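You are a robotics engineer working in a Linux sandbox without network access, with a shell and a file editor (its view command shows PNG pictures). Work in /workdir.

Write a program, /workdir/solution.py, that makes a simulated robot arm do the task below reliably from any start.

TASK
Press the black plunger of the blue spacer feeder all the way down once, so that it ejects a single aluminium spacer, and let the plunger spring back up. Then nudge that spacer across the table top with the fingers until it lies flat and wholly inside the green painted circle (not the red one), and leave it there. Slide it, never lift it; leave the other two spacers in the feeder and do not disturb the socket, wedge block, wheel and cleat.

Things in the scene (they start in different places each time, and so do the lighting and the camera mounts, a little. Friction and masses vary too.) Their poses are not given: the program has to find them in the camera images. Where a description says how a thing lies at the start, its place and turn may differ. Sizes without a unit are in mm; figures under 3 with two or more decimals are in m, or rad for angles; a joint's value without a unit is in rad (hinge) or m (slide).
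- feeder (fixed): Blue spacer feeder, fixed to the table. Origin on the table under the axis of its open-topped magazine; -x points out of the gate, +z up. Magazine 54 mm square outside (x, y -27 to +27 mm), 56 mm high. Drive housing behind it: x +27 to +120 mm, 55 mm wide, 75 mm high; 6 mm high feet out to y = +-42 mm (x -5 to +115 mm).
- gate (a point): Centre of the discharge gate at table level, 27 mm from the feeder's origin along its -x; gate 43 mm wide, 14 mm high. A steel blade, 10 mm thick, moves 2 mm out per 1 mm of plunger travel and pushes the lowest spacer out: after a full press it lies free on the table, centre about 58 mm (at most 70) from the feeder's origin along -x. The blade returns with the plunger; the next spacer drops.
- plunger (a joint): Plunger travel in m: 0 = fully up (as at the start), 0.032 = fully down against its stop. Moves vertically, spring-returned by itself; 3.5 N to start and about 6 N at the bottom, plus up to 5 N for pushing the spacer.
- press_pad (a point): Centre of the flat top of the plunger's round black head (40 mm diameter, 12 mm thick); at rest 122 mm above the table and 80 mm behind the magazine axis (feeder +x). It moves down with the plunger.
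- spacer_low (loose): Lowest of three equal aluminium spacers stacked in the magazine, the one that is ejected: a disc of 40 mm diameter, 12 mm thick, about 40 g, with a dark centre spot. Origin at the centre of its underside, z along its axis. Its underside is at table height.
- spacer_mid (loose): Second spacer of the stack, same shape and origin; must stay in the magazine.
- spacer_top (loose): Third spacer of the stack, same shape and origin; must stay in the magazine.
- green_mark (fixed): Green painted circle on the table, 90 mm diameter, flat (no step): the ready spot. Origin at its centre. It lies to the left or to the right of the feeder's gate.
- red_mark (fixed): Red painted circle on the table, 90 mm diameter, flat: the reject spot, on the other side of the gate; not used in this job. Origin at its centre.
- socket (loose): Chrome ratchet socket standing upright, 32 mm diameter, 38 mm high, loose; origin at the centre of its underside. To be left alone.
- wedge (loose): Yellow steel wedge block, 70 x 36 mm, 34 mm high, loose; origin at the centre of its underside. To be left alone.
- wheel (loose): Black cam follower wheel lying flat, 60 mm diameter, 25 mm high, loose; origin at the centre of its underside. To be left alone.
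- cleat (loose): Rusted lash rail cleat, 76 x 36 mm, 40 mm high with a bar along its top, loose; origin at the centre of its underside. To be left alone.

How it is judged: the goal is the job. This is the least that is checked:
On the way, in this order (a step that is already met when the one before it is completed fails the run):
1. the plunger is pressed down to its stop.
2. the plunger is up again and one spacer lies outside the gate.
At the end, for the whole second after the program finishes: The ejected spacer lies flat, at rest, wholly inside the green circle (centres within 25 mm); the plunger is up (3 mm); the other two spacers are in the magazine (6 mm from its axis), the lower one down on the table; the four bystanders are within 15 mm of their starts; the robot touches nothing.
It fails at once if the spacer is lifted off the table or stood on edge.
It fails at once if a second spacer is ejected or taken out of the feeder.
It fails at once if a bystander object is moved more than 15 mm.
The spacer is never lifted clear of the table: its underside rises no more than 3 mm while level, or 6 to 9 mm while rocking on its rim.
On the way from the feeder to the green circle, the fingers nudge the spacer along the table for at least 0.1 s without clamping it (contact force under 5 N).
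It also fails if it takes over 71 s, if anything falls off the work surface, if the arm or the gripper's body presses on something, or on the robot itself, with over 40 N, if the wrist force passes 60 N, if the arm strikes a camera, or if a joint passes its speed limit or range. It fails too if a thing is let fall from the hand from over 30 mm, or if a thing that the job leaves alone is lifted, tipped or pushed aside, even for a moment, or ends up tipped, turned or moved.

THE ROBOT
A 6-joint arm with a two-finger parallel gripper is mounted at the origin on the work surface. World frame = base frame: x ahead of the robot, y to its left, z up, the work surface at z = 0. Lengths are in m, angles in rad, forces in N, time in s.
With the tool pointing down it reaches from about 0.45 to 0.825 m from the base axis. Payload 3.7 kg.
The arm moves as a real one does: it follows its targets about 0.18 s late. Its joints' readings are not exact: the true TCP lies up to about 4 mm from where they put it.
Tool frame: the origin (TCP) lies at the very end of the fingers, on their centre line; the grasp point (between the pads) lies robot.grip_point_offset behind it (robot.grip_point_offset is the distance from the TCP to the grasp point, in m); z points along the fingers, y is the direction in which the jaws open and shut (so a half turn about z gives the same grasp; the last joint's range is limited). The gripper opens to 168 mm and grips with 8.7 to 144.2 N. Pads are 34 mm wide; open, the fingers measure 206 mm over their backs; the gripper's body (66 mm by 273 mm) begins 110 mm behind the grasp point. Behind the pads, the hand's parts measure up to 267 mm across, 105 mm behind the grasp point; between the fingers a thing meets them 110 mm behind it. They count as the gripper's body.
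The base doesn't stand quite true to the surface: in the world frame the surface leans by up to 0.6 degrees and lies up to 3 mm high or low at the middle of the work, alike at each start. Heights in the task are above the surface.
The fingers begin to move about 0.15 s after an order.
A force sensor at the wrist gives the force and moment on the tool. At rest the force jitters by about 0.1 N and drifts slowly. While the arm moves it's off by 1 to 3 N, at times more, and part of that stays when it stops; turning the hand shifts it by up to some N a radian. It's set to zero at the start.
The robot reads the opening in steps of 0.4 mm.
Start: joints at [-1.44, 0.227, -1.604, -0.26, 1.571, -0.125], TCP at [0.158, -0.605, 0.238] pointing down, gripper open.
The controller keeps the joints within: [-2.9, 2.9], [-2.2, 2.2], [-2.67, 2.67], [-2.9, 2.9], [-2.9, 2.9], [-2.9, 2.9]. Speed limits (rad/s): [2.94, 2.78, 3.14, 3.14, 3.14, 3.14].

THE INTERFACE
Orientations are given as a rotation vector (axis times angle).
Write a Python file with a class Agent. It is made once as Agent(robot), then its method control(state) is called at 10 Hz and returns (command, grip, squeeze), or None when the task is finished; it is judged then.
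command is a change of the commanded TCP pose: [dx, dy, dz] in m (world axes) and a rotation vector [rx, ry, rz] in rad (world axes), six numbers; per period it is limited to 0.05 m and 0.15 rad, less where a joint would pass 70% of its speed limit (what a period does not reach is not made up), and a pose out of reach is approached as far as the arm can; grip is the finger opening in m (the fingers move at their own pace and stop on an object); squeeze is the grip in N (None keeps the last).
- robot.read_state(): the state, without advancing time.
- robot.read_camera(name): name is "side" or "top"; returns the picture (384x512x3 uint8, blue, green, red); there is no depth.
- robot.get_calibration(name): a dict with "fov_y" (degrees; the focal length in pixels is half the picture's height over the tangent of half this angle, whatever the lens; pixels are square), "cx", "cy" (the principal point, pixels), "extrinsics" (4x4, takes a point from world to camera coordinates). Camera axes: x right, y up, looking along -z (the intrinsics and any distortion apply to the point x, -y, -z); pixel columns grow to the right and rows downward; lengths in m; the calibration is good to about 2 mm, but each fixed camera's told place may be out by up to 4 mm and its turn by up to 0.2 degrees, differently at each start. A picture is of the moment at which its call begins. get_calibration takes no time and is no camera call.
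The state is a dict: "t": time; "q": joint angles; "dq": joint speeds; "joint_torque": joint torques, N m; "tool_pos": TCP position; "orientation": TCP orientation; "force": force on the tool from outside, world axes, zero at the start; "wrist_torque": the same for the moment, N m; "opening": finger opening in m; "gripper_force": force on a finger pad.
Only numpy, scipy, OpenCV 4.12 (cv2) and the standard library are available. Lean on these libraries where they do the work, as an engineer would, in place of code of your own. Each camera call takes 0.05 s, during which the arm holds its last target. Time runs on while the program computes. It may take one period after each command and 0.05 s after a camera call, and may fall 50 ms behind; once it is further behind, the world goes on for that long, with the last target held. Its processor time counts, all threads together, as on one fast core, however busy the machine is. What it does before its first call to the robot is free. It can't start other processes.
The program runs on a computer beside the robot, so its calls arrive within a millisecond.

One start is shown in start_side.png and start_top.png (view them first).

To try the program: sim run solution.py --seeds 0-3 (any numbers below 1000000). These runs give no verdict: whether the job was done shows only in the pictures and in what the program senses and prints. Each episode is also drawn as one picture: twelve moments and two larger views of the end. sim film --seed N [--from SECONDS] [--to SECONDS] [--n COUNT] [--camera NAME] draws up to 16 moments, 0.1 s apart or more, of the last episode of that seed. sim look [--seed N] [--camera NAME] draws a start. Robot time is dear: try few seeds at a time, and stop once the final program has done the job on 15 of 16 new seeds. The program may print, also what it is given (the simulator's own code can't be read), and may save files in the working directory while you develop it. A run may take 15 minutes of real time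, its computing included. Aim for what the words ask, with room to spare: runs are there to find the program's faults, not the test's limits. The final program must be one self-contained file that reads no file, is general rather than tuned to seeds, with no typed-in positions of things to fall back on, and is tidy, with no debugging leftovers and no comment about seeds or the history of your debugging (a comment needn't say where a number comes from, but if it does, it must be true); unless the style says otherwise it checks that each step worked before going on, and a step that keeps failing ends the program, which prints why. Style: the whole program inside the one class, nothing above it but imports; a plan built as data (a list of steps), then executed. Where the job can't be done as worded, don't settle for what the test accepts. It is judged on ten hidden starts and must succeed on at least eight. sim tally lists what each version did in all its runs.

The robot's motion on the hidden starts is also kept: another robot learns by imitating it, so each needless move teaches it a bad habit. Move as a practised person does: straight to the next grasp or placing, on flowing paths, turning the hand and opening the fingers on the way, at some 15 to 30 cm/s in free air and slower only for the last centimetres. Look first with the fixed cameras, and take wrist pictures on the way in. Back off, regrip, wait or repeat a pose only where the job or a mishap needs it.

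View /workdir/start_side.png

View /workdir/start_top.png

```bash
cd /workdir; ls -la; sim --help; sim run --help; sim look --help; sim film --help; nproc; python3 -V
```

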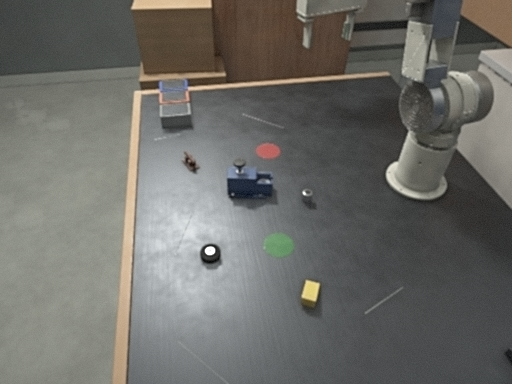

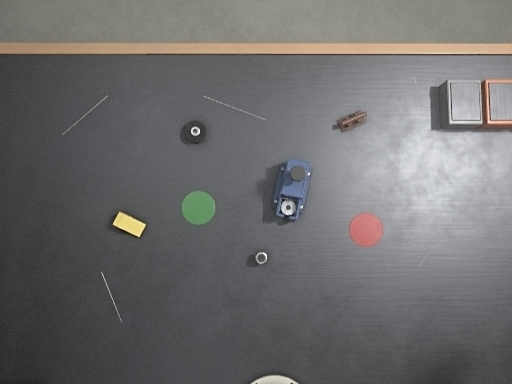

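```text
total 500
drwxr-xr-x  3 agent agent   4096 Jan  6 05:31 .
drwxr-xr-x 23 root  root    4096 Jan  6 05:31 ..
drwxr-xr-x  2 agent agent   4096 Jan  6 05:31 pics
-rw-r--r--  1 agent agent 259228 Jan  1  1970 start_side.png
-rw-r--r--  1 agent agent 236588 Jan  1  1970 start_top.png
usage: sim [-h] {run,look,film,tally} ...

positional arguments:
  {run,look,film,tally}

options:
  -h, --help            show this help message and exit
usage: sim run [-h] [--seeds SEEDS] [--film] program

positional arguments:
  program

options:
  -h, --help     show this help message and exit
  --seeds SEEDS
  --film
usage: sim look [-h] [--seed SEED] [--camera CAMERA]

options:
  -h, --help       show this help message and exit
  --seed SEED
  --camera CAMERA
usage: sim film [-h] [--seed SEED] [--from START] [--to STOP] [--n N]
                [--camera CAMERA]

options:
  -h, --help       show this help message and exit
  --seed SEED
  --from START
  --to STOP
  --n N
  --camera CAMERA
4
Python 3.13.15
```

```bash
cd /workdir; mkdir -p dev; cat > dev/probe.py <<'E'
import numpy as np, cv2, pickle, time
class Agent:
    def __init__(s, robot):
        s.r=robot
        print([a for a in dir(robot) if not a.startswith('_')], robot.grip_point_offset)
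        st=robot.read_state(); print(st)
        d={'st':st}
        for n in ('top','side'):
            d[n]=robot.read_camera(n); d[n+'_cal']=robot.get_calibration(n); print(d[n+'_cal'])
        pickle.dump(d,open('/workdir/dev/p_%d.pkl'%int(time.time()*1000),'wb'))
    def control(s,st):
        return None
E
sim run dev/probe.py --seeds 0; ls dev pics; sim look --seed 1; sim look --seed 1 --camera top; ls pics; sim tally
```

```text
seed 0: ran (1.4 s)
  peaks (forces smoothed over 0.04 s; joint_speed as a share of its limit): {'wrist_N': 0.03, 'joint_speed': 0.0}
  printed:
    ['IKError', 'get_calibration', 'grip_point_offset', 'read_camera', 'read_state'] 0.0115
    {'t': 0.0, 'q': array([-1.44010161,  0.2272329 , -1.60495349, -0.25952841,  1.57080234,
           -0.12510647]), 'dq': array([ 0.0007264 , -0.00024   , -0.00163548, -0.00044543, -0.00092098,
           -0.0002836 ]), 'joint_torque': array([-3.76432343e-02, -4.49164619e+01,  3.36299910e+01, -8.80806210e+00,
           -2.21500141e-02,  1.12568929e-02]), 'tool_pos': array([ 0.15808878, -0.60418094,  0.23758175]), 'orientation': array([-2.48560315e+00,  1.91914151e+00,  2.06601771e-03]), 'force': array([0., 0., 0.]), 'wrist_torque': array([-5.36676866e-05, -7.55121496e-04,  4.56780846e-04]), 'gripper_force': 0.0, 'opening': 0.167926}
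    {'fov_y': 44.180922838309115, 'cx': 257.5042953718609, 'cy': 194.26845192094024, 'extrinsics': array([[-0.00592175, -0.99997139,  0.00470735,  0.04423713],
           [ 0.99246416, -0.005301  ,  0.12242053, -0.58311321],
           [-0.12239207,  0.00539682,  0.99246716, -1.16603737],
           [ 0.        ,  0.        ,  0.        ,  1.        ]])}
    {'fov_y': 52.50100882578492, 'cx': 252.46985338306663, 'cy': 193.48532227870282, 'extrinsics': array([[-0.97932264,  0.20195841,  0.01183082,  0.55668844],
           [-0.12714639, -0.65992782,  0.74049244,  0.03002773],
           [ 0.15735617,  0.72367677,  0.67196054, -1.32749456],
           [ 0.        ,  0.        ,  0.        ,  1.        ]])}
1 run
dev:
p_1799213498696.pkl
probe.py

pics:
picture: /workdir/pics/look_1.png
picture: /workdir/pics/look_2.png
look_1.png
look_2.png
version 1, dev/probe.py: 1 runs, on seeds 0; peak wrist force 0 N, highest fall 0 mm, largest shift of a thing to be left alone 0 mm
The program as it stands hasn't run.
```

```bash
cd /workdir; for s in 2 3 4 5 6 7 8 9; do sim look --seed $s --camera top; done; python3 -c "
import cv2,glob
for f in sorted(glob.glob('pics/*')): print(f, cv2.imread(f).shape)"
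```

View /workdir/pics/look_1.png

```text
picture: /workdir/pics/look_3.png
picture: /workdir/pics/look_4.png
picture: /workdir/pics/look_5.png
picture: /workdir/pics/look_6.png
picture: /workdir/pics/look_7.png
picture: /workdir/pics/look_8.png
picture: /workdir/pics/look_9.png
picture: /workdir/pics/look_10.png
pics/look_1.png (384, 512, 3)
pics/look_10.png (384, 512, 3)
pics/look_2.png (384, 512, 3)
pics/look_3.png (384, 512, 3)
pics/look_4.png (384, 512, 3)
pics/look_5.png (384, 512, 3)
pics/look_6.png (384, 512, 3)
pics/look_7.png (384, 512, 3)
pics/look_8.png (384, 512, 3)
pics/look_9.png (384, 512, 3)
```

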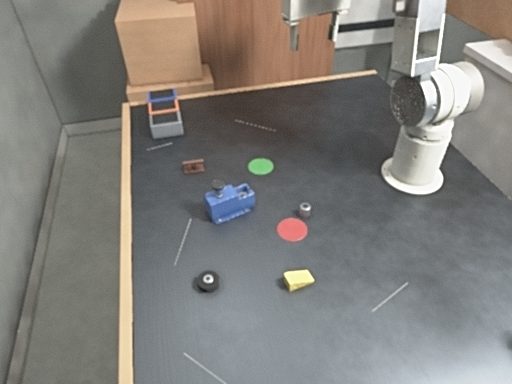

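```bash
cd /workdir; python3 -c "
import cv2,numpy as np
im=[cv2.imread('pics/look_%d.png'%i) for i in range(2,11)]
cv2.imwrite('dev/m.png',np.vstack([np.hstack(im[i:i+3]) for i in (0,3,6)]))
a=cv2.imread('start_top.png')[140:290,220:370];b=cv2.imread('start_side.png')[120:270,190:340]
cv2.imwrite('dev/z.png',cv2.resize(np.hstack([a,b]),None,fx=5,fy=5,interpolation=cv2.INTER_CUBIC))
"
```

View /workdir/dev/m.png

View /workdir/dev/z.png

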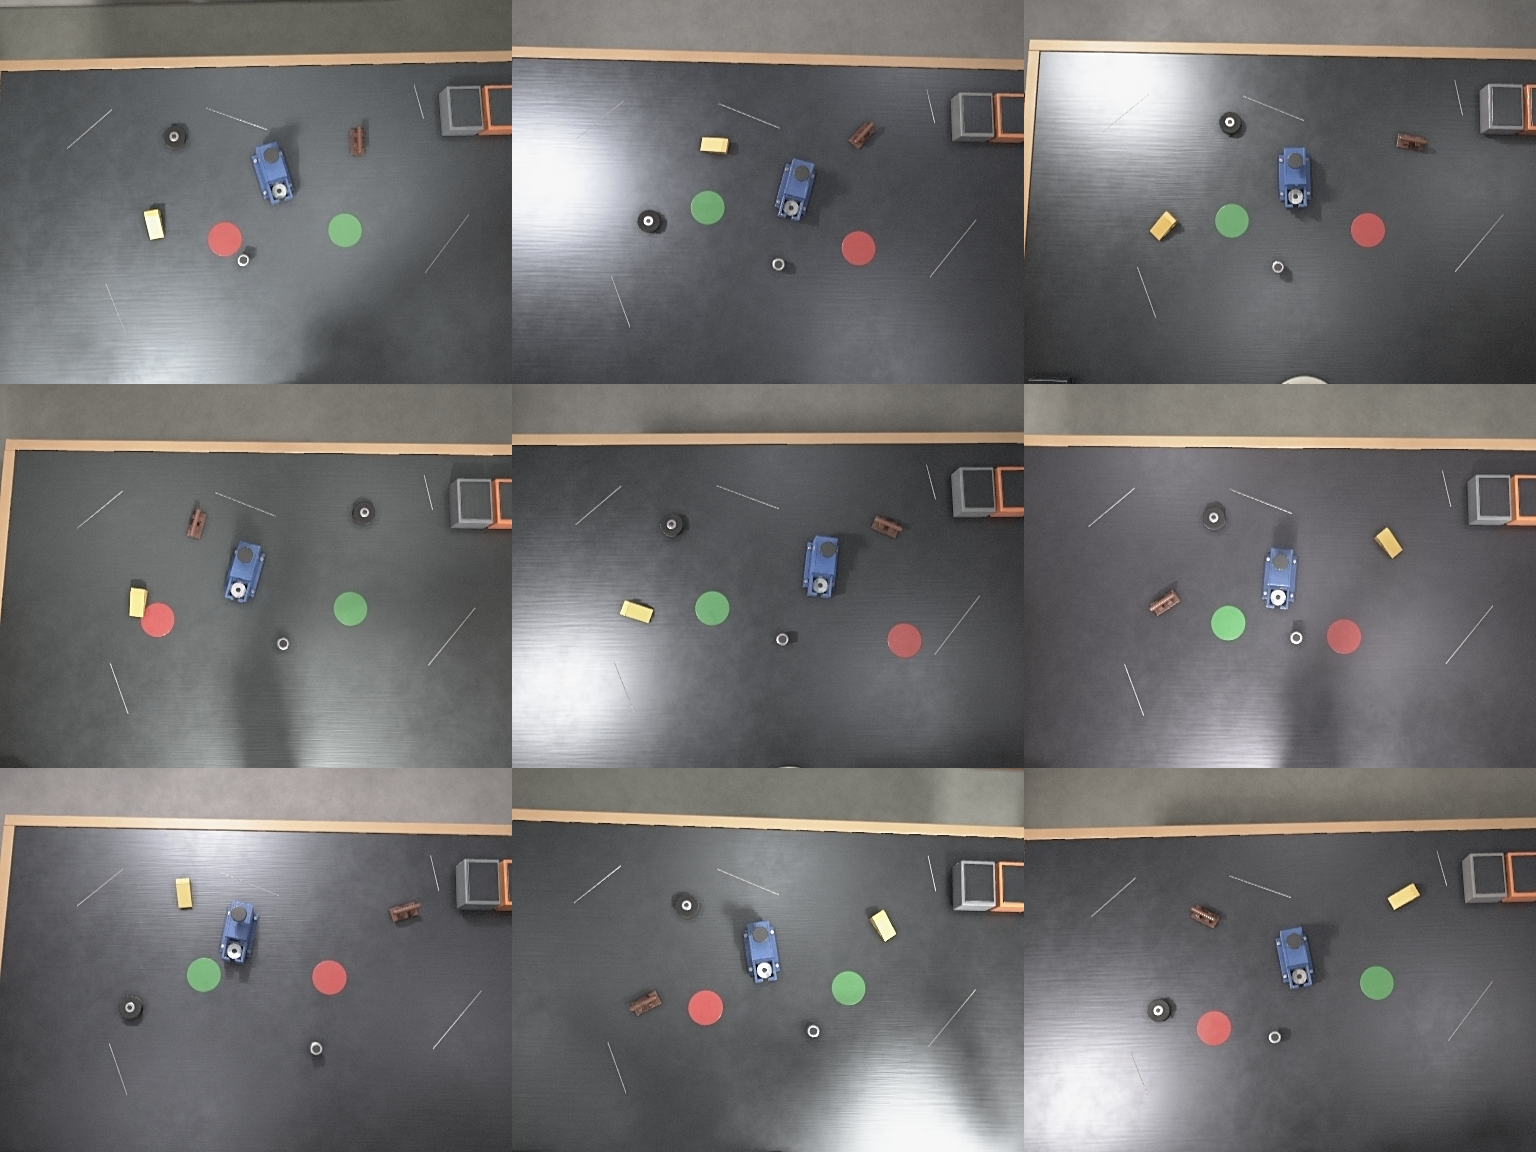

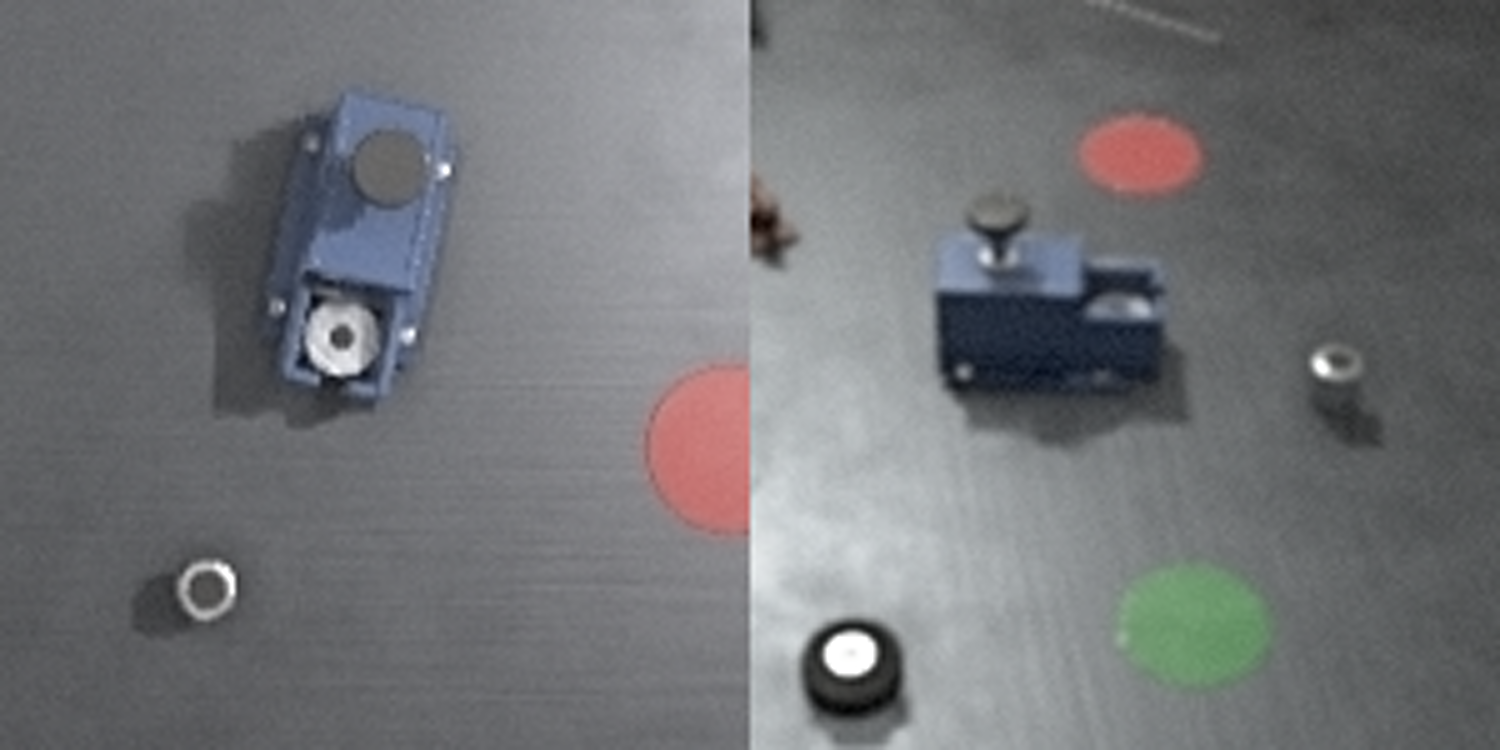

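```bash
cd /workdir; cat > dev/fing.py <<'E'
import numpy as np, cv2, pickle
from scipy.spatial.transform import Rotation as R
class Agent:
    def __init__(s, robot):
        s.r=robot; st=robot.read_state(); s.p=st['tool_pos'].copy(); s.R=R.from_rotvec(st['orientation'])
        s.g=s.run(); s.out={n+'_cal':robot.get_calibration(n) for n in('top','side')}
    def go(s,p,yaw,n,g):
        p0=s.p.copy(); R1=R.from_euler('z',yaw,degrees=True)*R.from_euler('x',np.pi); rv=(R1*s.R.inv()).as_rotvec()
        u=np.linspace(0,1,n+1); u=u*u*(3-2*u)
        for d in np.diff(u): yield (np.r_[(np.array(p)-p0)*d,rv*d],g,20)
        s.p=np.array(p); s.R=R1
        for i in range(5): yield (np.zeros(6),g,20)
    def snap(s,k):
        s.out[k]=(s.r.read_state(),s.r.read_camera('side'),s.r.read_camera('top')); print(k,s.out[k][0]['tool_pos'],s.p,s.out[k][0]['q'],s.out[k][0]['opening'],s.out[k][0]['force'])
    def run(s):
        yield from s.go([.6,-.1,.3],0,20,0)
        yield from s.go([.62,.45,.42],-18,20,0); s.snap('a')
        yield from s.go([.62,.45,.42],72,15,0); s.snap('b')
        yield from s.go([.62,.45,.42],-18,15,0.06); s.snap('c')
        pickle.dump(s.out,open('/workdir/dev/fing.pkl','wb'))
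    def control(s,st): return next(s.g,None)
E
sim run dev/fing.py --seeds 0; python3 -c "
import pickle,cv2,numpy as np
d=pickle.load(open('dev/fing.pkl','rb'))
cv2.imwrite('dev/z.png',cv2.resize(np.hstack([d[k][1][:260,130:400] for k in 'abc']),None,fx=2.4,fy=2.4,interpolation=cv2.INTER_CUBIC))"
```

View /workdir/dev/z.png

```text
seed 0: ran (10.6 s)
  peaks (forces smoothed over 0.04 s; joint_speed as a share of its limit): {'wrist_N': 2.84, 'joint_speed': 0.66}
  printed:
    a [0.61274011 0.4372511  0.41484459] [0.62 0.45 0.42] [ 5.16301918e-01  8.90780961e-01 -9.50945141e-04  6.63286176e-01
      1.57004926e+00  8.25992523e-01] 0.000374 [-2.49969562 -0.75520976 -0.26557818]
    b [0.61120472 0.43573336 0.41095354] [0.62 0.45 0.42] [ 5.09021984e-01  8.93675879e-01  1.83998001e-04  6.73207430e-01
      1.58559427e+00 -7.36051115e-01] 0.000374 [-2.51739274 -3.62382337 -0.1454358 ]
    c [0.61108408 0.4357305  0.41093694] [0.62 0.45 0.42] [ 0.51676939  0.78697346 -0.21663485  0.55208278  1.56732467  0.82645107] 0.05984 [-2.55284785 -0.92153374 -0.19622445]
seed 0 drawn, picture: /workdir/pics/film_2_0.png
1 run
```

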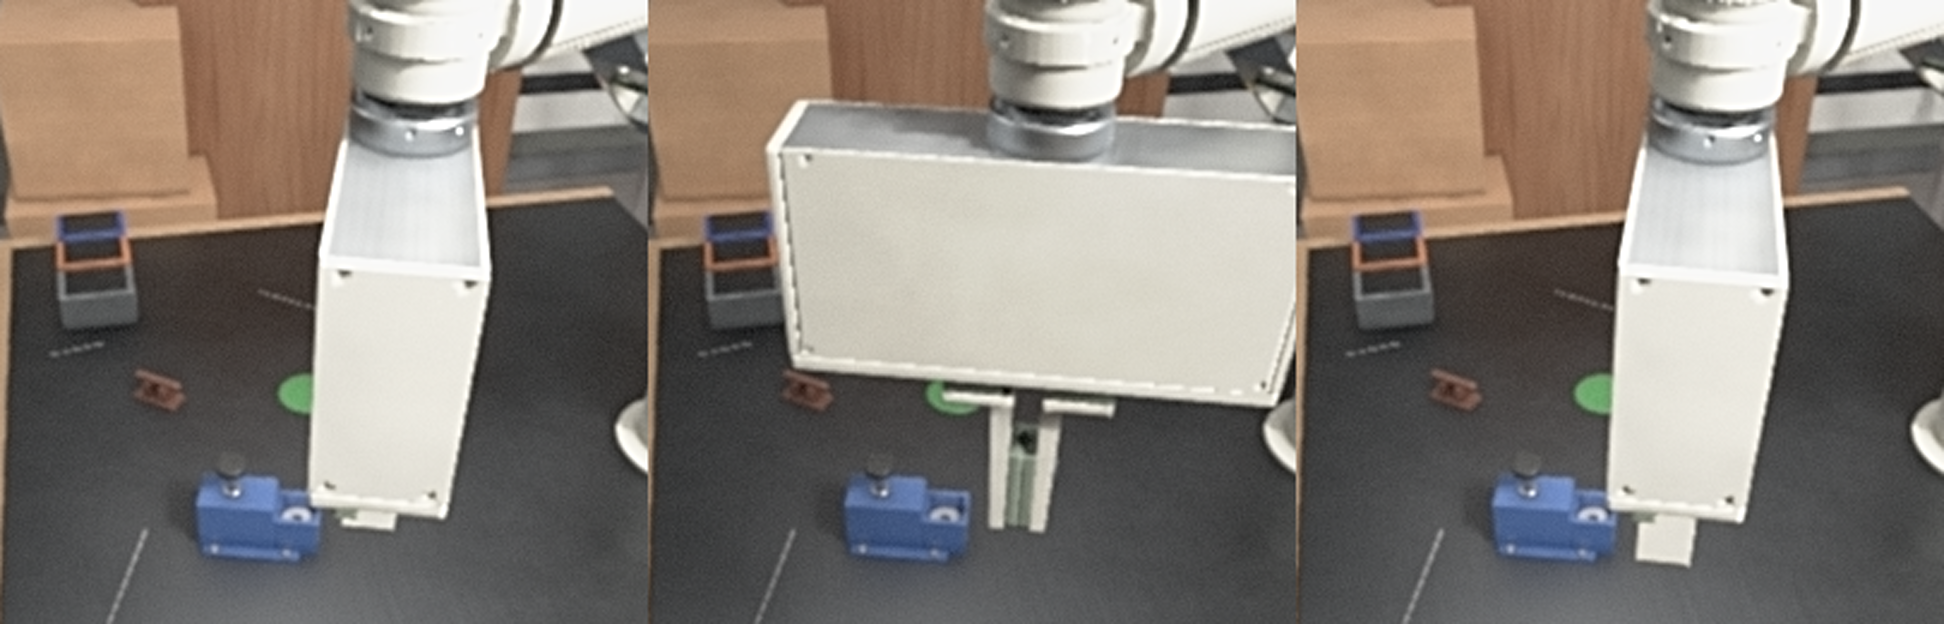

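```bash
cd /workdir; mkdir -p dev/looks; time (for s in $(seq 0 119); do f=$(sim look --seed $s --camera top | sed 's/picture: //'); mv $f dev/looks/top_$s.png; done); python3 -c "
import cv2,numpy as np
for k in range(2):
  im=[cv2.imread('dev/looks/top_%d.png'%i)[90:320,110:430] for i in range(10+30*k,40+30*k)]
  for i,m in enumerate(im): cv2.putText(m,str(10+30*k+i),(5,15),0,.5,(0,255,255))
  cv2.imwrite('dev/m%d.png'%k,np.vstack([np.hstack(im[i:i+6]) for i in range(0,30,6)]))
"
```

View /workdir/dev/m0.png

View /workdir/dev/m1.png

```text

real	2m30.261s
user	0m4.011s
sys	0m0.946s
```

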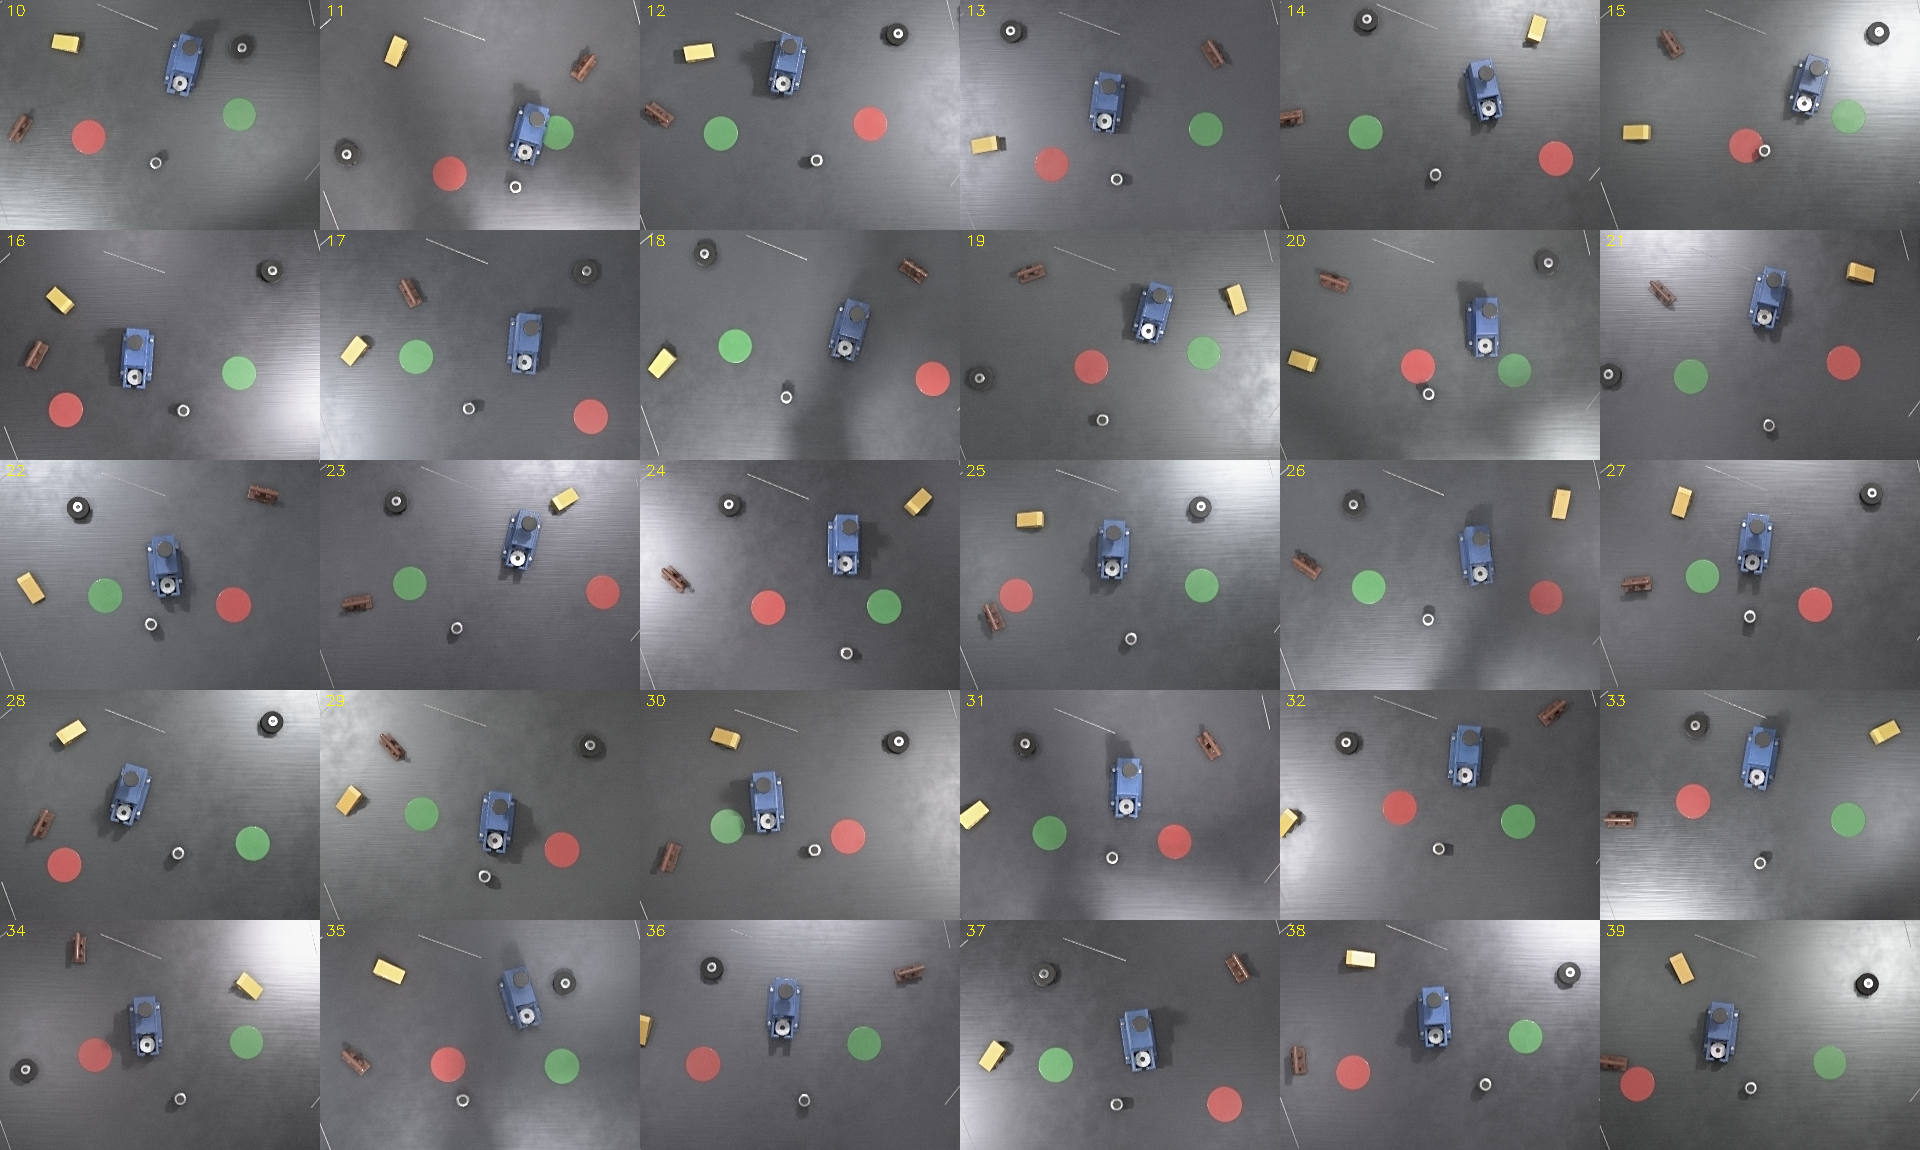

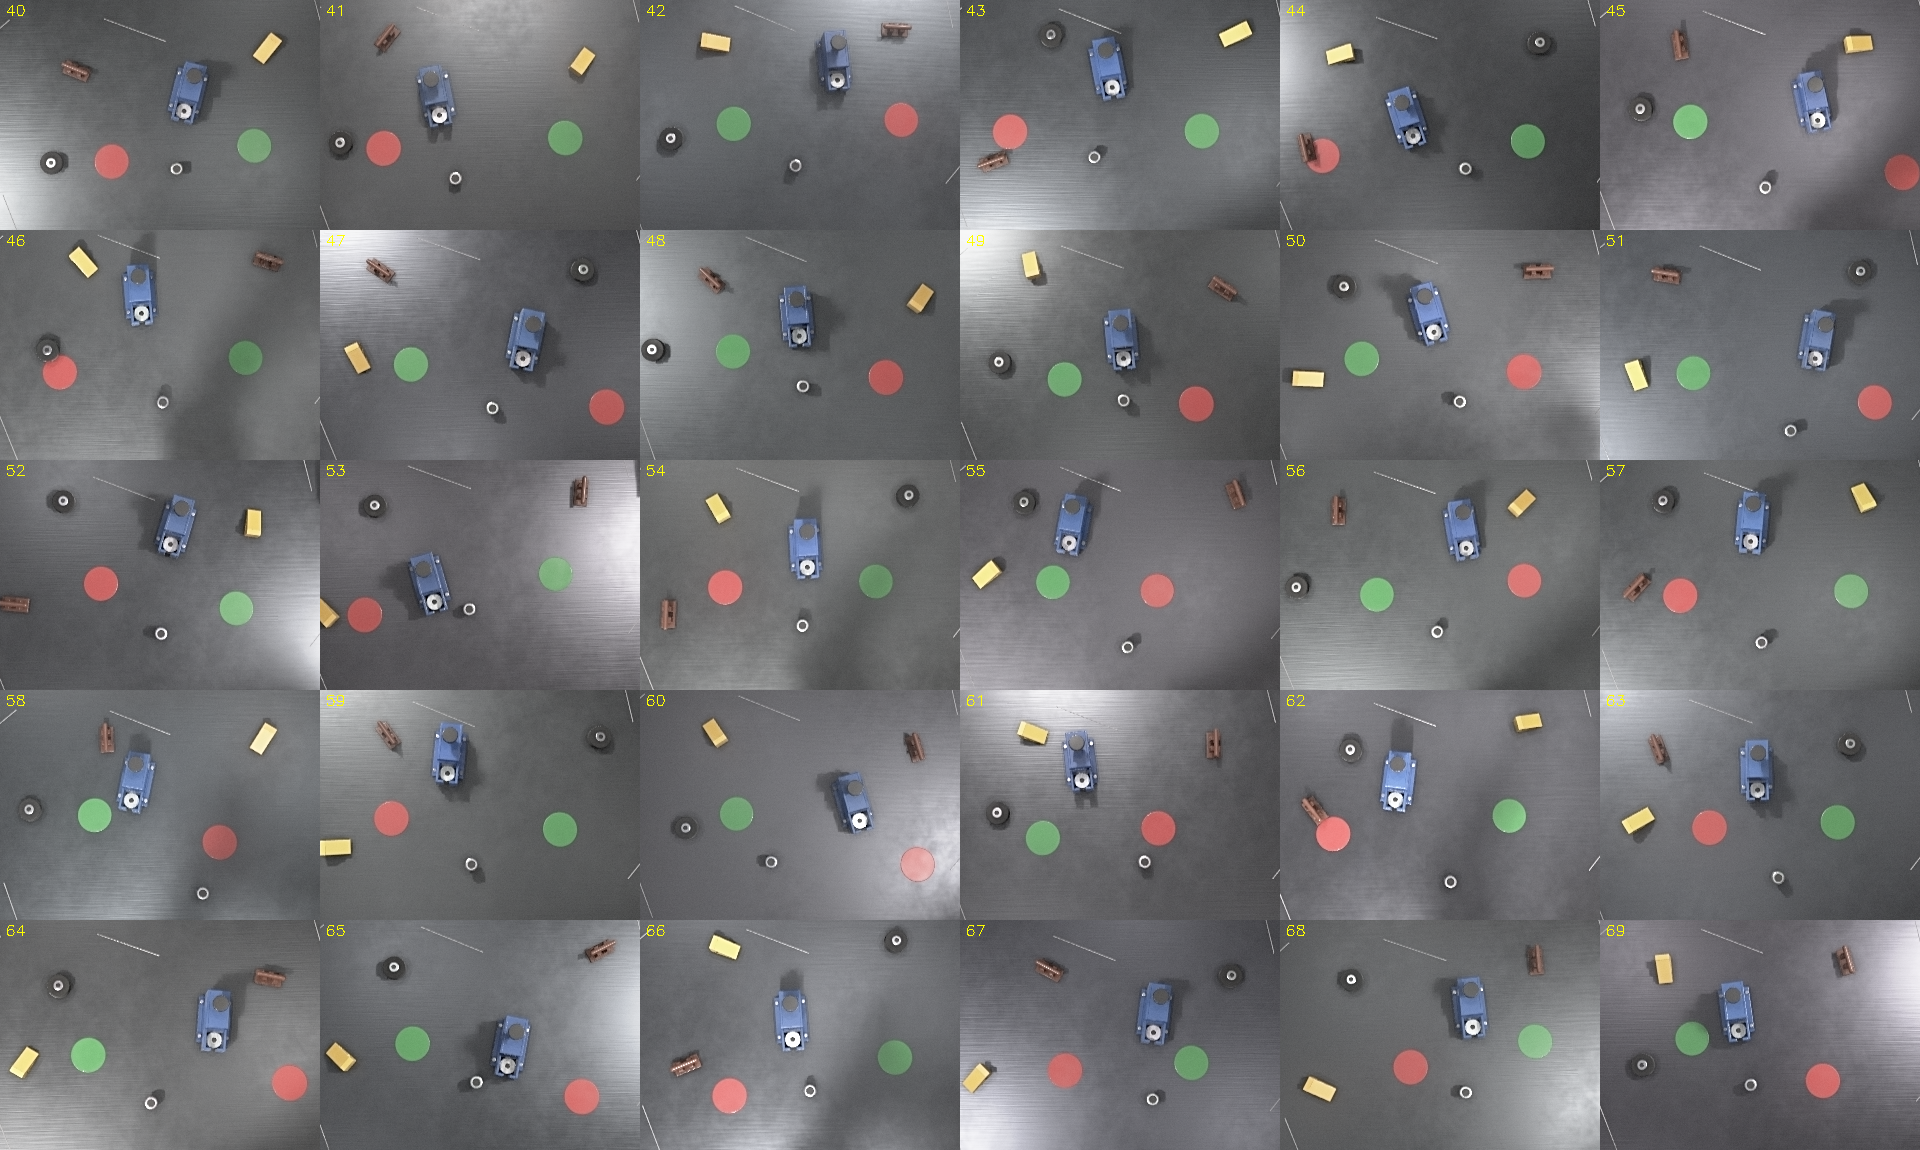

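```bash
cd /workdir; python3 -c "
import cv2,numpy as np,pickle,glob
d=pickle.load(open(glob.glob('dev/p_*.pkl')[0],'rb'))
for n in ('top','side'): print(np.linalg.inv(d[n+'_cal']['extrinsics'])[:3,3])
im=[cv2.imread('dev/looks/top_%d.png'%i) for i in (11,15,53,65,29,35)]
c=[(318,235),(330,190),(235,225),(295,225),(285,235),(305,185)]
im=[cv2.resize(m[y-55:y+55,x-55:x+55],None,fx=5,fy=5,interpolation=cv2.INTER_CUBIC) for m,(x,y) in zip(im,c)]
cv2.imwrite('dev/z.png',np.vstack([np.hstack(im[:3]),np.hstack(im[3:])]))
"; for s in $(seq 0 29); do f=$(sim look --seed $s --camera side | sed 's/picture: //'); mv $f dev/looks/side_$s.png; done;  python3 -c "
import cv2,numpy as np
im=[cv2.imread('dev/looks/side_%d.png'%i)[90:320,110:430] for i in range(30)]
for i,m in enumerate(im): cv2.putText(m,str(i),(5,15),0,.5,(0,255,255))
cv2.imwrite('dev/m0.png',np.vstack([np.hstack(im[i:i+6]) for i in range(0,30,6)]))
"
```

View /workdir/dev/z.png

View /workdir/dev/m0.png

```text
[0.4362672  0.04743767 1.22843058]
[0.75788496 0.86806519 0.86320257]
```

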